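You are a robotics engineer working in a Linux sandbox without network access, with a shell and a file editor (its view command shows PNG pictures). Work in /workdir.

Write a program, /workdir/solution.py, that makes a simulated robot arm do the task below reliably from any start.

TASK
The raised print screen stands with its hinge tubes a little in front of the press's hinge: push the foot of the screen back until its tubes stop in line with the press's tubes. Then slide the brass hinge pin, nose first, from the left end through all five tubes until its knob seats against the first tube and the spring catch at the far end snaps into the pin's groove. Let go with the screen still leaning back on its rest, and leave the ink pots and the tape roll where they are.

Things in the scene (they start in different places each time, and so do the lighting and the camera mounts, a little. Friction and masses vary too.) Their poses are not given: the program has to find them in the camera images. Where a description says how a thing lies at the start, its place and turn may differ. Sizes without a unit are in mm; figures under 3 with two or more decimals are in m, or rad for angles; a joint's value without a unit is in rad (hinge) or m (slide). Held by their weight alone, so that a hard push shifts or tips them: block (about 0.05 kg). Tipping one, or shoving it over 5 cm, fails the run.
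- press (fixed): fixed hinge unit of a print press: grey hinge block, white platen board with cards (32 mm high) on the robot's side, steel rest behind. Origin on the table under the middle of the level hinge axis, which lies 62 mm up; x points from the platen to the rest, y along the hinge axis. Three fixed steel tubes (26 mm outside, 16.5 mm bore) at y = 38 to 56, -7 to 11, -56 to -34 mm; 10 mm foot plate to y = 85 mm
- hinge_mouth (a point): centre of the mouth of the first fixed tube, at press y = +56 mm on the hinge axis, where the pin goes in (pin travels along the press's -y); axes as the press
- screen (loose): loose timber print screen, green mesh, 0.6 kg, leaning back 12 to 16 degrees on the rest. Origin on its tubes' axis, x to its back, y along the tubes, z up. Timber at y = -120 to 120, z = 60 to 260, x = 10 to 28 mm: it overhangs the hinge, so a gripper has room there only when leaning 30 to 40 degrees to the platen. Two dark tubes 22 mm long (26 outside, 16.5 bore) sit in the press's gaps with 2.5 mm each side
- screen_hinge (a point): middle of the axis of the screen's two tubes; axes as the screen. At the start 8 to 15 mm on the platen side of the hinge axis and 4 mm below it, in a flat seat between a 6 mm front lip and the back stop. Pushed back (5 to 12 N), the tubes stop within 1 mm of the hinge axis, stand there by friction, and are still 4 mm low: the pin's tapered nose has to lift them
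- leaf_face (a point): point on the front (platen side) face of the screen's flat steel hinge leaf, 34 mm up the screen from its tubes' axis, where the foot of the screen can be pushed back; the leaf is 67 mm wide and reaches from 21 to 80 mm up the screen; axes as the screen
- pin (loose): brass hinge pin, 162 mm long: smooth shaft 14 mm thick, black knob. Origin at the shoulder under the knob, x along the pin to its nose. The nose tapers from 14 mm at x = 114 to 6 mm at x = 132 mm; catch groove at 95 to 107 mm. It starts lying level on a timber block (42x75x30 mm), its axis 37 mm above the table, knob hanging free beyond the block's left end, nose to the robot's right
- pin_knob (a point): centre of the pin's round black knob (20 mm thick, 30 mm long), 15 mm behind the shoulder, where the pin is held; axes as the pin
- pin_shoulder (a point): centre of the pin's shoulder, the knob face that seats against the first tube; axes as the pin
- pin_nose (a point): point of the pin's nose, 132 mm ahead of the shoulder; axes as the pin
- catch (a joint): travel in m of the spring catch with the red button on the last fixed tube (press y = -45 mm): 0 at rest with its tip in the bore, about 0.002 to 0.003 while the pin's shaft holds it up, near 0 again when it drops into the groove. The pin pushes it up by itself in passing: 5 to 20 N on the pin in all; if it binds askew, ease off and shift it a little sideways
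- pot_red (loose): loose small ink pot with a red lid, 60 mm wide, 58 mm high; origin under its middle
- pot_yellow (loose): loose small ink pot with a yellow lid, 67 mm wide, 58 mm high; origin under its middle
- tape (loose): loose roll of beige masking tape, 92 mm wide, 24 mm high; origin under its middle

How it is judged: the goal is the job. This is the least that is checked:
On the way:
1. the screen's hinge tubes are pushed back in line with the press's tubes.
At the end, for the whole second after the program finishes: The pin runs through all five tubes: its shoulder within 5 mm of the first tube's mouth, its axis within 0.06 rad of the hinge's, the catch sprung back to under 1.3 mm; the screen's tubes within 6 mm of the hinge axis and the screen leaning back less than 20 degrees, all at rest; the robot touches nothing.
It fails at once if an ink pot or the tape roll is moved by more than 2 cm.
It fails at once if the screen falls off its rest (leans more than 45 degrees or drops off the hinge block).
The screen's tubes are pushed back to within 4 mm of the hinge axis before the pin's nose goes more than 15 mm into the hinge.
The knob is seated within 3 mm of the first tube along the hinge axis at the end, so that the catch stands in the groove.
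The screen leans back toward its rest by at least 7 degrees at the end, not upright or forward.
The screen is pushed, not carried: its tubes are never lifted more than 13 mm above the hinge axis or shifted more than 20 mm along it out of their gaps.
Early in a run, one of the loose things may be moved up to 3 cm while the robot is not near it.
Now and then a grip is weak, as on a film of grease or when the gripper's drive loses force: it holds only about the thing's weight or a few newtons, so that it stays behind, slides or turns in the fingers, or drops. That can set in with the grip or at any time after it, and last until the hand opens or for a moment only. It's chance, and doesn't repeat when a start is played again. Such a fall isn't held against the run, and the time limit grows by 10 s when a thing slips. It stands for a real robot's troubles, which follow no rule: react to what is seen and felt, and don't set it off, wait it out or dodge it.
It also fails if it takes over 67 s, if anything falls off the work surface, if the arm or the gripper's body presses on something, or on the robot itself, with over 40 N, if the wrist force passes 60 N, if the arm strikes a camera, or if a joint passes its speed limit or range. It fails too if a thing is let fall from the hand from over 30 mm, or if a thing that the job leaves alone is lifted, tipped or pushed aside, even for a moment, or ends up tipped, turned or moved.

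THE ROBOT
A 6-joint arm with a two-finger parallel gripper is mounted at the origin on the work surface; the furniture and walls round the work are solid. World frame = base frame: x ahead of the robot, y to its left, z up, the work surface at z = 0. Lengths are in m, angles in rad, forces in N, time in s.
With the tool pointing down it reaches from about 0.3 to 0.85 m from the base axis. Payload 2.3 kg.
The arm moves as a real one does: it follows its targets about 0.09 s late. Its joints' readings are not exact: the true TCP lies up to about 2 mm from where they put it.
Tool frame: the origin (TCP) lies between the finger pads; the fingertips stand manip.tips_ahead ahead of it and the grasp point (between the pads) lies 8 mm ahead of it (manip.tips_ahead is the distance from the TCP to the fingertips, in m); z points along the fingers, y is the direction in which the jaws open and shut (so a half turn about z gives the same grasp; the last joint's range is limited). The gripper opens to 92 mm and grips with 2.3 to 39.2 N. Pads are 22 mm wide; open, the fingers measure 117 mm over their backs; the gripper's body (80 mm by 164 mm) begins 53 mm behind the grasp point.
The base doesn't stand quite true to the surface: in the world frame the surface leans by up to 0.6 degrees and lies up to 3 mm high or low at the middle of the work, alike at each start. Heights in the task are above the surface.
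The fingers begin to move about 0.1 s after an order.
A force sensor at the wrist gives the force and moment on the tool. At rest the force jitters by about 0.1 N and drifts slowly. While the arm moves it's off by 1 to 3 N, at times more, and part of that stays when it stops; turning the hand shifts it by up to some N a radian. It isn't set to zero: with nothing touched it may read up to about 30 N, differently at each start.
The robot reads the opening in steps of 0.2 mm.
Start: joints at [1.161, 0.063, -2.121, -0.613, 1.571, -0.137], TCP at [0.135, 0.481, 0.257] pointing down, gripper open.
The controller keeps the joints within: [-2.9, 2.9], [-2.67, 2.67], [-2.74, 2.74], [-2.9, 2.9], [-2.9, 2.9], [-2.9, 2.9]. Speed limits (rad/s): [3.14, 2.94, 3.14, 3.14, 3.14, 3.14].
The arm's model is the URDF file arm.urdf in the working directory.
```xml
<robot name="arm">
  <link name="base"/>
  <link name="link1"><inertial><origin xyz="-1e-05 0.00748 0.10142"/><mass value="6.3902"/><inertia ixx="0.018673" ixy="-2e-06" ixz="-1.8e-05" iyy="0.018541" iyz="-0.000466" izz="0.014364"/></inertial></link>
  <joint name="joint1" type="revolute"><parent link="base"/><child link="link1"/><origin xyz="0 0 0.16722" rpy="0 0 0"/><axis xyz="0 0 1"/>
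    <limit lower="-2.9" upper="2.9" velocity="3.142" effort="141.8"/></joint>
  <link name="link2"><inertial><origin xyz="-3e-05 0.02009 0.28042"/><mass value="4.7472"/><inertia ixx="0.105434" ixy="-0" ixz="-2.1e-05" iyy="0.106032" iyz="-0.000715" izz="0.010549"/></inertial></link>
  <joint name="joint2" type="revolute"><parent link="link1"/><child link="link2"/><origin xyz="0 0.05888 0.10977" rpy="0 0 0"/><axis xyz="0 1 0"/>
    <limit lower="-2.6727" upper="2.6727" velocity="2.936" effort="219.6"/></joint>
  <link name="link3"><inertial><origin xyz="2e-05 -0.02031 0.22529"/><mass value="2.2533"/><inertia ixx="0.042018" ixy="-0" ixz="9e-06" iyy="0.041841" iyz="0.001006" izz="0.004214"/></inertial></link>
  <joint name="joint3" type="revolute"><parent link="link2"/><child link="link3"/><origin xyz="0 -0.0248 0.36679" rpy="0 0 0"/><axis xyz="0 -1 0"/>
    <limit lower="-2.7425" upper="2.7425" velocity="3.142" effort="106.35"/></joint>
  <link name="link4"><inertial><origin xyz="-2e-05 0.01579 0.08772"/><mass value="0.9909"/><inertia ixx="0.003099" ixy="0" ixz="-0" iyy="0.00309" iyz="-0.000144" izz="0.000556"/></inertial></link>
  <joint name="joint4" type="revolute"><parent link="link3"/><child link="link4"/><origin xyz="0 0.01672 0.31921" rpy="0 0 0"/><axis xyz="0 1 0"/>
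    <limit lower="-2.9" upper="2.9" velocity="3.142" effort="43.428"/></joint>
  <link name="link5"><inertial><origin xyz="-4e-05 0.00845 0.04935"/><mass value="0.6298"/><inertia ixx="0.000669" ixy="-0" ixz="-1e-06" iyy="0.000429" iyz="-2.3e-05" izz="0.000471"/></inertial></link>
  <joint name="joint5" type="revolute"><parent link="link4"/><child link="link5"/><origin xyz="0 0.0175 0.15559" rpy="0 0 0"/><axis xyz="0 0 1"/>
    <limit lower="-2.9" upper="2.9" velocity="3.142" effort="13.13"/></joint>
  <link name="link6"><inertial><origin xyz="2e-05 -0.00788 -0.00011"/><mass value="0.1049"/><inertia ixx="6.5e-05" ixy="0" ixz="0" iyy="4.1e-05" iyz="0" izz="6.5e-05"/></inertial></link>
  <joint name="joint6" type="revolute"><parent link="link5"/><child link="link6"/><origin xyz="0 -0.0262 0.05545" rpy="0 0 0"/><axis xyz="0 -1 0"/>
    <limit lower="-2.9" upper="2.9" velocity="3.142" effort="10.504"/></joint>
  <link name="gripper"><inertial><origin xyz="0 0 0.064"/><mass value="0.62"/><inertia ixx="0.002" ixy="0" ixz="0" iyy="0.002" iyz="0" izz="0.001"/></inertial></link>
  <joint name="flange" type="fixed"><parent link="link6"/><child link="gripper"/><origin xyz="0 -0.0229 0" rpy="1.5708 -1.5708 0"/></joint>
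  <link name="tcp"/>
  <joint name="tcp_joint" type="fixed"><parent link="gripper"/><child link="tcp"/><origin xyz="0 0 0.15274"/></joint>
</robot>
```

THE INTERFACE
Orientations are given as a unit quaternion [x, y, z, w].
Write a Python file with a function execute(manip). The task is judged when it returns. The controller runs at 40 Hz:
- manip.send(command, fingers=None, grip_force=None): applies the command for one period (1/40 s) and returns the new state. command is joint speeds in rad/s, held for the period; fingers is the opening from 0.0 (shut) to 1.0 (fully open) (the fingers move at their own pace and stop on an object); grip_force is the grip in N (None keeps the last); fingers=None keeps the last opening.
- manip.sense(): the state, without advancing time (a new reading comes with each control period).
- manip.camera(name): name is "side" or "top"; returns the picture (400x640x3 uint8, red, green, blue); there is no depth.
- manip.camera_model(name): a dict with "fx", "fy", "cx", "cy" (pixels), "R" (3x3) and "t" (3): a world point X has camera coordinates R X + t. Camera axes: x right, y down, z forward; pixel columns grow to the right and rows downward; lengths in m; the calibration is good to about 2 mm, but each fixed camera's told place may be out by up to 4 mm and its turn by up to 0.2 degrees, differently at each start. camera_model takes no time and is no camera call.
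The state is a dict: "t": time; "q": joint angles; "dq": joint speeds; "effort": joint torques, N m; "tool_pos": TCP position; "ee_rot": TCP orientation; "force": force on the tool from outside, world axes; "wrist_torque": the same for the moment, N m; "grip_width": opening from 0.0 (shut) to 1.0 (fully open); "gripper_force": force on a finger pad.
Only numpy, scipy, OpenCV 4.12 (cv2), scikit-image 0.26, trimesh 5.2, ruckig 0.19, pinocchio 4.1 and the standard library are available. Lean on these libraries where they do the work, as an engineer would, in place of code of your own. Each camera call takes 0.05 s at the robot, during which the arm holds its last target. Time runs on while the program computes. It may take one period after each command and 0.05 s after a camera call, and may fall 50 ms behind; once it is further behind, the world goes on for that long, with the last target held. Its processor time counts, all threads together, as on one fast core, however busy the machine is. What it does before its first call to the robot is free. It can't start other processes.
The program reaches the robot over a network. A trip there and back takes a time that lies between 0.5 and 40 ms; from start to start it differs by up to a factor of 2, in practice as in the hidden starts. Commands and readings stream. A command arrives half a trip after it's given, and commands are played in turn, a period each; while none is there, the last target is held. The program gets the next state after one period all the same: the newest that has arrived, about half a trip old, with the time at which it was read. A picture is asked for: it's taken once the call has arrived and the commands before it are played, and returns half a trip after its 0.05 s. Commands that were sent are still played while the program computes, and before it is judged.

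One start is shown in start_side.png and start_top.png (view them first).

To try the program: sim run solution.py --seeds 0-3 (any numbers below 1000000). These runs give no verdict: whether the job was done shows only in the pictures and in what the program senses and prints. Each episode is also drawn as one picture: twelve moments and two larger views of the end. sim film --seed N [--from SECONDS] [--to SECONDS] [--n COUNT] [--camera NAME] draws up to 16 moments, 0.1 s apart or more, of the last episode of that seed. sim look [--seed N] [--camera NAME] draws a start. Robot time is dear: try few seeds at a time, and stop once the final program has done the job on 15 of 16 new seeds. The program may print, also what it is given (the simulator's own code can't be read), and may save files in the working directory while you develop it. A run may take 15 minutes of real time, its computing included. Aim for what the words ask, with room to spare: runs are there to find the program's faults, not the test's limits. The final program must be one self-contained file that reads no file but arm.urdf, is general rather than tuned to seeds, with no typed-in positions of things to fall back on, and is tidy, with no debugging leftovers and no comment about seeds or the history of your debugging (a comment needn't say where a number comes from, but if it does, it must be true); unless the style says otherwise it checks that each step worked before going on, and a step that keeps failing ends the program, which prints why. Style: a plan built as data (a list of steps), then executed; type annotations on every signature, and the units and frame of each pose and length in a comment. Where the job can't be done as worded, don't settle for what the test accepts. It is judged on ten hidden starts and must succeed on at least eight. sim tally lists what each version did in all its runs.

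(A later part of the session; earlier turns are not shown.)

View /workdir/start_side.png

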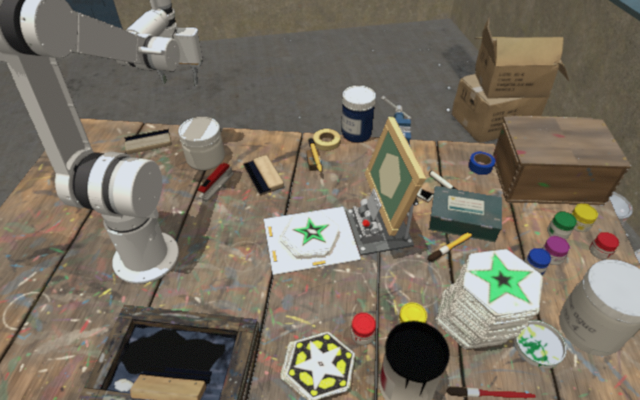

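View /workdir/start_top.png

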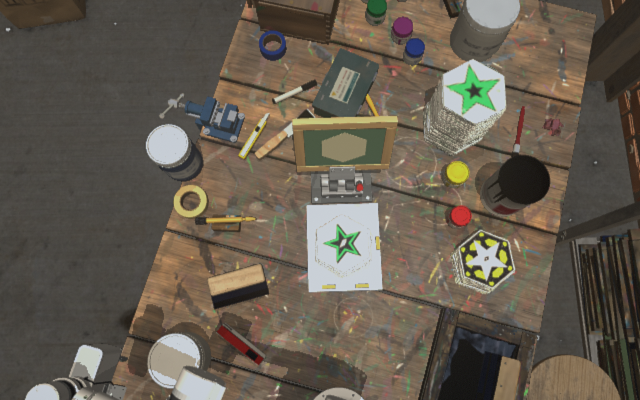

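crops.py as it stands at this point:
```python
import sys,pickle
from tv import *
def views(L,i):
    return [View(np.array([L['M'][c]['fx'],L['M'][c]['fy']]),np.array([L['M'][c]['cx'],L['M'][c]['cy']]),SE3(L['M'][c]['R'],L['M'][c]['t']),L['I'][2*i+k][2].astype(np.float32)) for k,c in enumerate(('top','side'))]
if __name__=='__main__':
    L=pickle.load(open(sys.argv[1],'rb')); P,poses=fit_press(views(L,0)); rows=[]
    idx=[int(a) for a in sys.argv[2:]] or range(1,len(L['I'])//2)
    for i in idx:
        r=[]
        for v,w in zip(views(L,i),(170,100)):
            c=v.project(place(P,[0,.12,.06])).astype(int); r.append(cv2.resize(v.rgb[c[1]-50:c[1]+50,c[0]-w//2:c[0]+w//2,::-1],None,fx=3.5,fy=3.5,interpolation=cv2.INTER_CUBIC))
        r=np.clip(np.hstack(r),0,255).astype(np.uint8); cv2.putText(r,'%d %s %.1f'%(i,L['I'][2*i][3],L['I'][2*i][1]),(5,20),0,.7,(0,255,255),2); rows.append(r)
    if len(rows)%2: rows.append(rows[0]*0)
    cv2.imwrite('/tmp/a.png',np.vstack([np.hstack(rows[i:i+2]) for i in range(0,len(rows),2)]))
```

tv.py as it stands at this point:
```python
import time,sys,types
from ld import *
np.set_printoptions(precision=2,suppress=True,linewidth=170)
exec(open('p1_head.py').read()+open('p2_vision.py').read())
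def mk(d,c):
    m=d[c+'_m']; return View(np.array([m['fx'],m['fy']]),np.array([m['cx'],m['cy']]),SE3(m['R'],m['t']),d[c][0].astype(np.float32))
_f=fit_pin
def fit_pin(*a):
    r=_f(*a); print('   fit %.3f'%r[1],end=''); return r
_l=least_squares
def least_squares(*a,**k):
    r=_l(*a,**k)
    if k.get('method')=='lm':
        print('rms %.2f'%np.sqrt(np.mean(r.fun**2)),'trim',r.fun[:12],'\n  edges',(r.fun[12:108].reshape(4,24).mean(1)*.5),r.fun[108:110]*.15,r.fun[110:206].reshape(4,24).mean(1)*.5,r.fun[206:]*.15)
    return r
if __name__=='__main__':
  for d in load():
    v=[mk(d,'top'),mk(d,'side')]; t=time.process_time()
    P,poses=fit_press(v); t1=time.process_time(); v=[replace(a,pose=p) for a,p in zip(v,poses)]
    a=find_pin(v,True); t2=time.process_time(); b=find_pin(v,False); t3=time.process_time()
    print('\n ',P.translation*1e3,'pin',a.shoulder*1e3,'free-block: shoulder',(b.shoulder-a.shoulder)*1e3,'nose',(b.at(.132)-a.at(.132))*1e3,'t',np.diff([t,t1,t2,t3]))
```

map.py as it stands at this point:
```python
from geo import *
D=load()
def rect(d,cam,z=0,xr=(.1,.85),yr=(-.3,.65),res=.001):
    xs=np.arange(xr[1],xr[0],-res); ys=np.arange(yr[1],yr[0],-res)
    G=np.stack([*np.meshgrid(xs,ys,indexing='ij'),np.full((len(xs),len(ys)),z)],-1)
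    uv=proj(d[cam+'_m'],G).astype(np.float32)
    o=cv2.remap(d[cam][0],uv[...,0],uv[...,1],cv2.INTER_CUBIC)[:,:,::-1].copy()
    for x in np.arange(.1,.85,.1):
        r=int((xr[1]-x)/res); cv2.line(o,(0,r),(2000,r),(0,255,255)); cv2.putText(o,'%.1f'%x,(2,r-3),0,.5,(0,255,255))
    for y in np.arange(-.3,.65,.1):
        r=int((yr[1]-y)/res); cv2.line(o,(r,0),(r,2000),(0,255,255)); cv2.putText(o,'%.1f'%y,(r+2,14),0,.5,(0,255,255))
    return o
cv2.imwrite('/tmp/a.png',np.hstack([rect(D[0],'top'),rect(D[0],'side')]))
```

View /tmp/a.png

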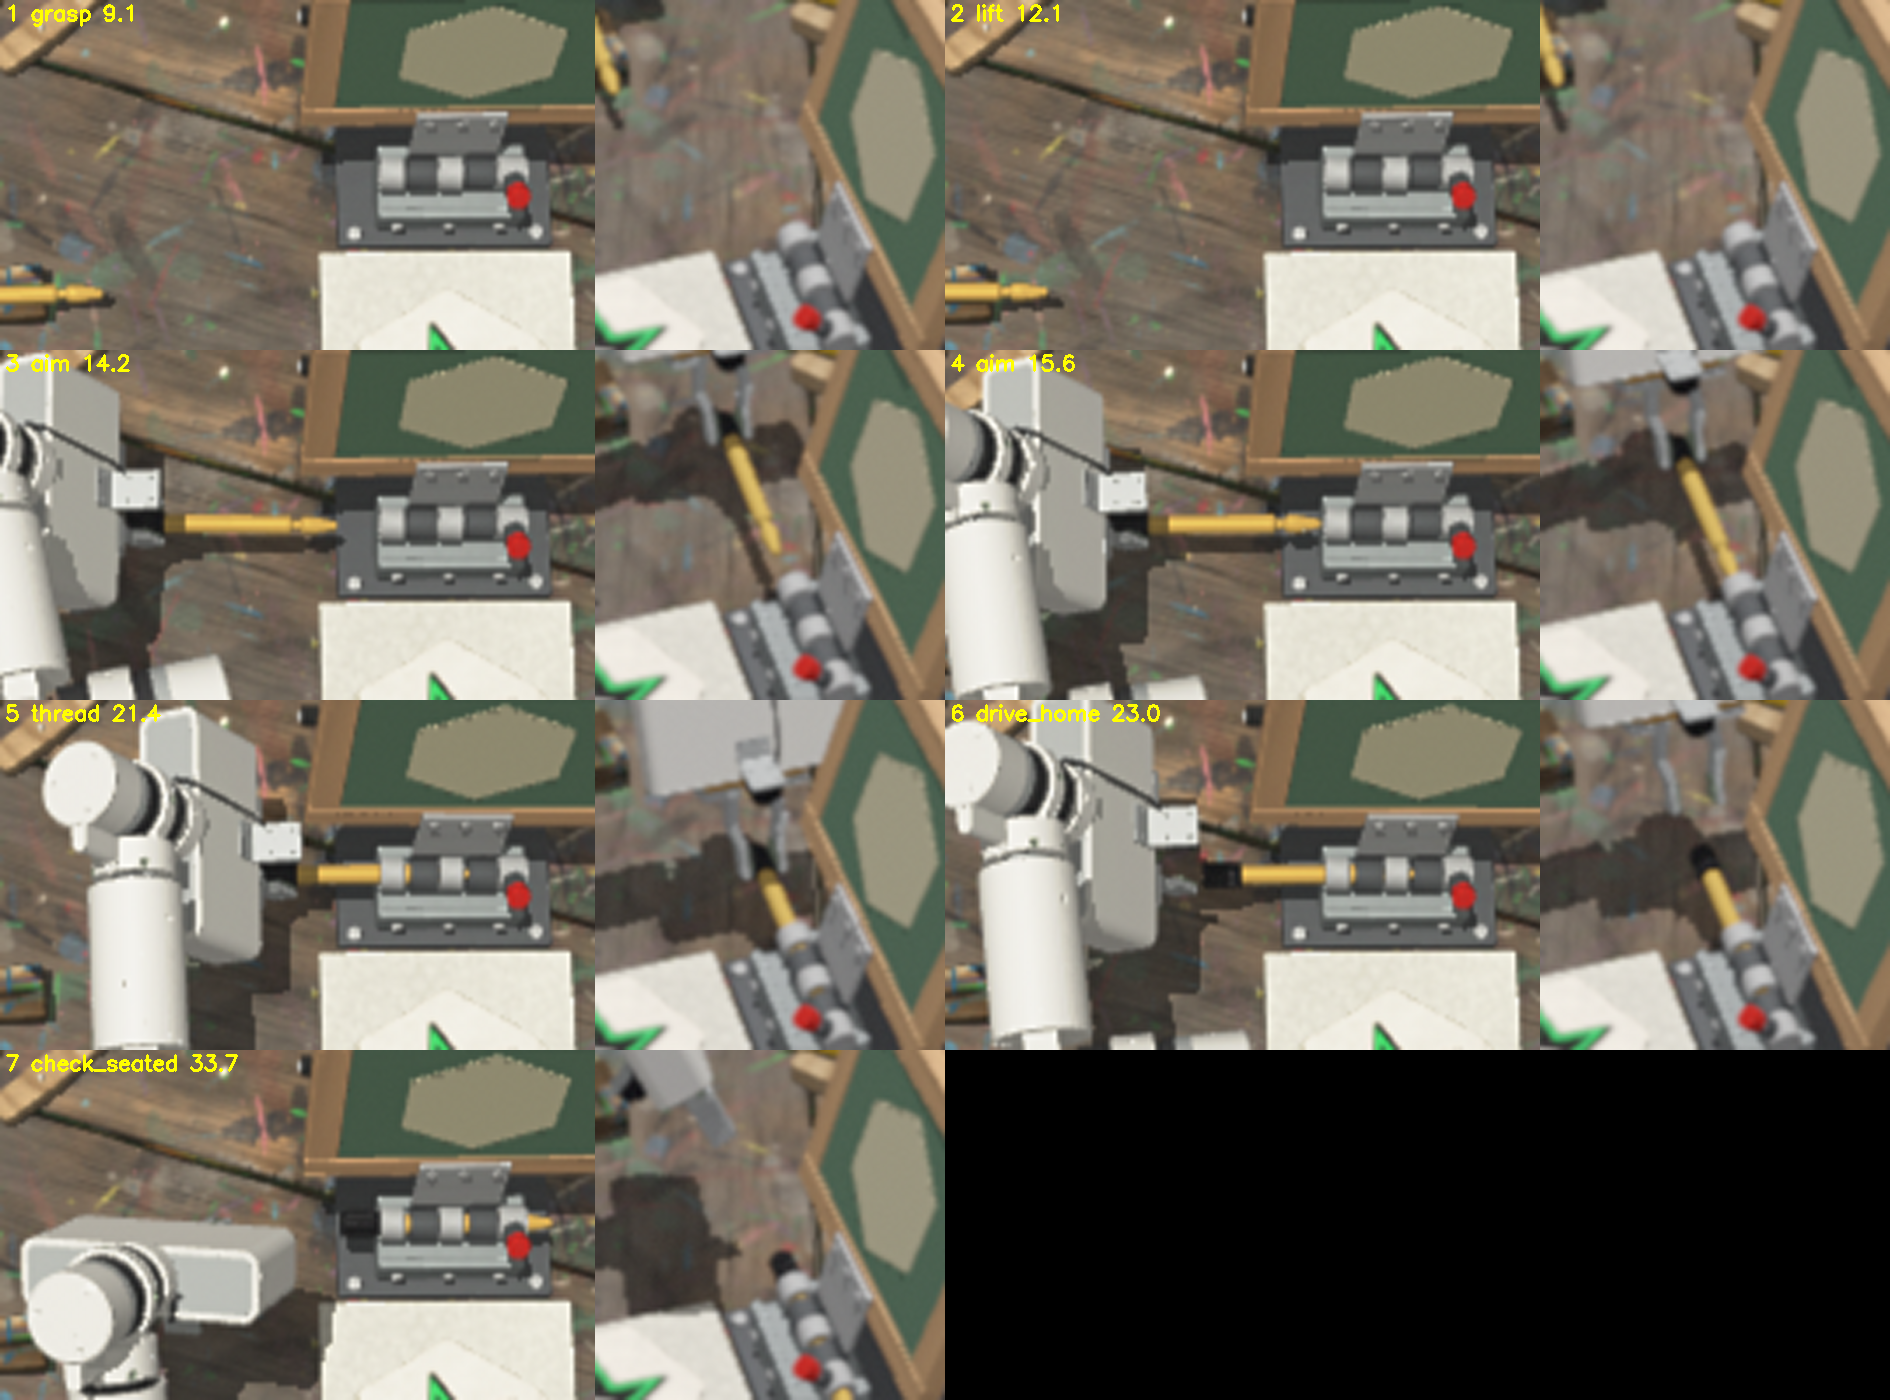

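```bash
cd /workdir; cat > an.py <<'E'
from crops import *
import tv
L=pickle.load(open('data/run_1799217757.071.pk','rb')); P,poses=fit_press(views(L,0))
V=[replace(v,pose=p) for v,p in zip(views(L,3),poses)]
m=pino.buildModelFromUrdf('arm.urdf');d=m.createData();pino.framesForwardKinematics(m,d,L['I'][6][4]);T=d.oMf[m.getFrameId('tcp')]
out=[]
for v in V:
    c=v.project(place(T,[0,0,-.08])).astype(int); o=cv2.resize(v.rgb[c[1]-55:c[1]+55,c[0]-55:c[0]+55,::-1],None,fx=8,fy=8,interpolation=cv2.INTER_CUBIC).clip(0,255).astype(np.uint8)
    def box(xs,ys,zs,col):
        C=np.array(list(product(xs,ys,zs))); uv=((v.project(place(T,C))-c+55+.5)*8).astype(int)
        for i in range(8):
            for j in range(i):
                if (C[i]!=C[j]).sum()==1: cv2.line(o,tuple(uv[i].tolist()),tuple(uv[j].tolist()),col,1)
    box((-.04,.04),(-.082,.082),(-.045,-.125),(0,0,255)); box((-.07,-.04),(-.005,.025),(-.06,-.09),(0,255,0)); out.append(o)
cv2.imwrite('/tmp/a.png',np.hstack(out))
np.set_printoptions(precision=0,linewidth=220)
xs=np.arange(-40,12,2); print(xs*1.)
for f in ('data/run_1799217757.071.pk','data/run_1799217703.743.pk'):
  L=pickle.load(open(f,'rb')); P,poses=fit_press(views(L,0))
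  for i in(0,1):
    v=replace(views(L,i)[0],pose=poses[0])
    for y in(47,24.5,-20.5): print(i,y,sample(v.rgb.mean(2),v.project(place(P,[[[x/1e3,(y+k)/1e3,.058] for k in(-5,0,5)] for x in xs]))).mean(1))
E
python3 an.py
```

View /tmp/a.png

```text
rms 0.48 trim [-0.29 -0.42  1.37  0.39 -0.91  0.09 -0.61  0.08 -0.55  0.97 -1.12  0.42] 
  edges [-0.15 -0.05 -0.13 -0.01] [-0.04  0.1 ] [ 0.08 -0.02  0.17 -0.03] [ 0.01 -0.15]
[-40. -38. -36. -34. -32. -30. -28. -26. -24. -22. -20. -18. -16. -14. -12. -10.  -8.  -6.  -4.  -2.   0.   2.   4.   6.   8.  10.]
rms 0.48 trim [-0. -0.  1.  0. -1.  0. -1.  0. -1.  1. -1.  0.] 
  edges [-0. -0. -0. -0.] [-0.  0.] [ 0. -0.  0. -0.] [ 0. -0.]
0 47 [131.  97. 103. 132. 179. 177. 172. 168. 177. 179. 176. 164. 113.  95. 101. 129. 150. 168. 183. 194. 203. 209. 210. 206. 199. 189.]
0 24.5 [ 79.  81. 102. 138. 182. 173. 139.  99.  69.  71.  77.  84.  91.  97. 102. 106. 103. 100.  95.  87.  74.  68.  75. 100. 115. 122.]
0 -20.5 [ 77.  76.  98. 139. 179. 170. 140. 104.  71.  70.  76.  84.  90.  96. 100. 104. 103. 100.  95.  89.  75.  69.  74.  95. 112. 122.]
1 47 [127.  94.  99. 128. 173. 172. 166. 163. 171. 174. 171. 159. 109.  92.  98. 125. 146. 163. 177. 188. 197. 203. 203. 200. 193. 182.]
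1 24.5 [ 77.  79.  99. 133. 176. 170. 160. 156. 169. 172. 169. 154. 103.  80.  70.  65.  73.  80.  87.  94.  98. 101. 101.  97.  92.  83.]
1 -20.5 [ 75.  74.  95. 134. 173. 168. 164. 163. 167. 167. 167. 165. 159. 113.  79.  62.  72.  79.  86.  92.  97. 100. 100.  97.  92.  84.]
rms 0.55 trim [-2.  1.  1. -1. -3.  0.  1.  1. -2.  1.  0.  1.] 
  edges [-0. -0. -0. -0.] [-0.  0.] [ 0. -0.  0.  0.] [-0. -0.]
0 47 [ 70.  67.  74. 101. 139. 144. 141. 133. 142. 144. 137. 116.  89.  81.  87. 105. 126. 141. 150. 157. 172. 179. 180. 167. 149. 121.]
0 24.5 [ 58.  58.  74. 104. 144. 142. 121.  87.  64.  66.  75.  84.  91.  97. 102. 106. 104. 102.  96.  83.  61.  59.  69.  86.  89.  89.]
0 -20.5 [ 58.  61.  78. 115. 146. 147. 135.  99.  70.  65.  74.  83.  91.  97. 102. 105. 105. 102.  96.  82.  61.  58.  70.  82.  87.  86.]
1 47 [ 70.  67.  73. 101. 138. 143. 140. 134. 142. 144. 137. 118.  93.  85.  87. 105. 126. 141. 150. 157. 172. 178. 181. 180. 173. 161.]
1 24.5 [ 58.  58.  73. 104. 144. 144. 140. 138. 144. 146. 143. 129.  90.  74.  64.  64.  73.  82.  90.  96. 102. 104. 104. 102.  96.  79.]
1 -20.5 [ 58.  60.  77. 114. 146. 148. 147. 145. 147. 148. 143. 120.  87.  74.  63.  63.  73.  82.  89.  95. 101. 104. 104. 101.  94.  71.]
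```

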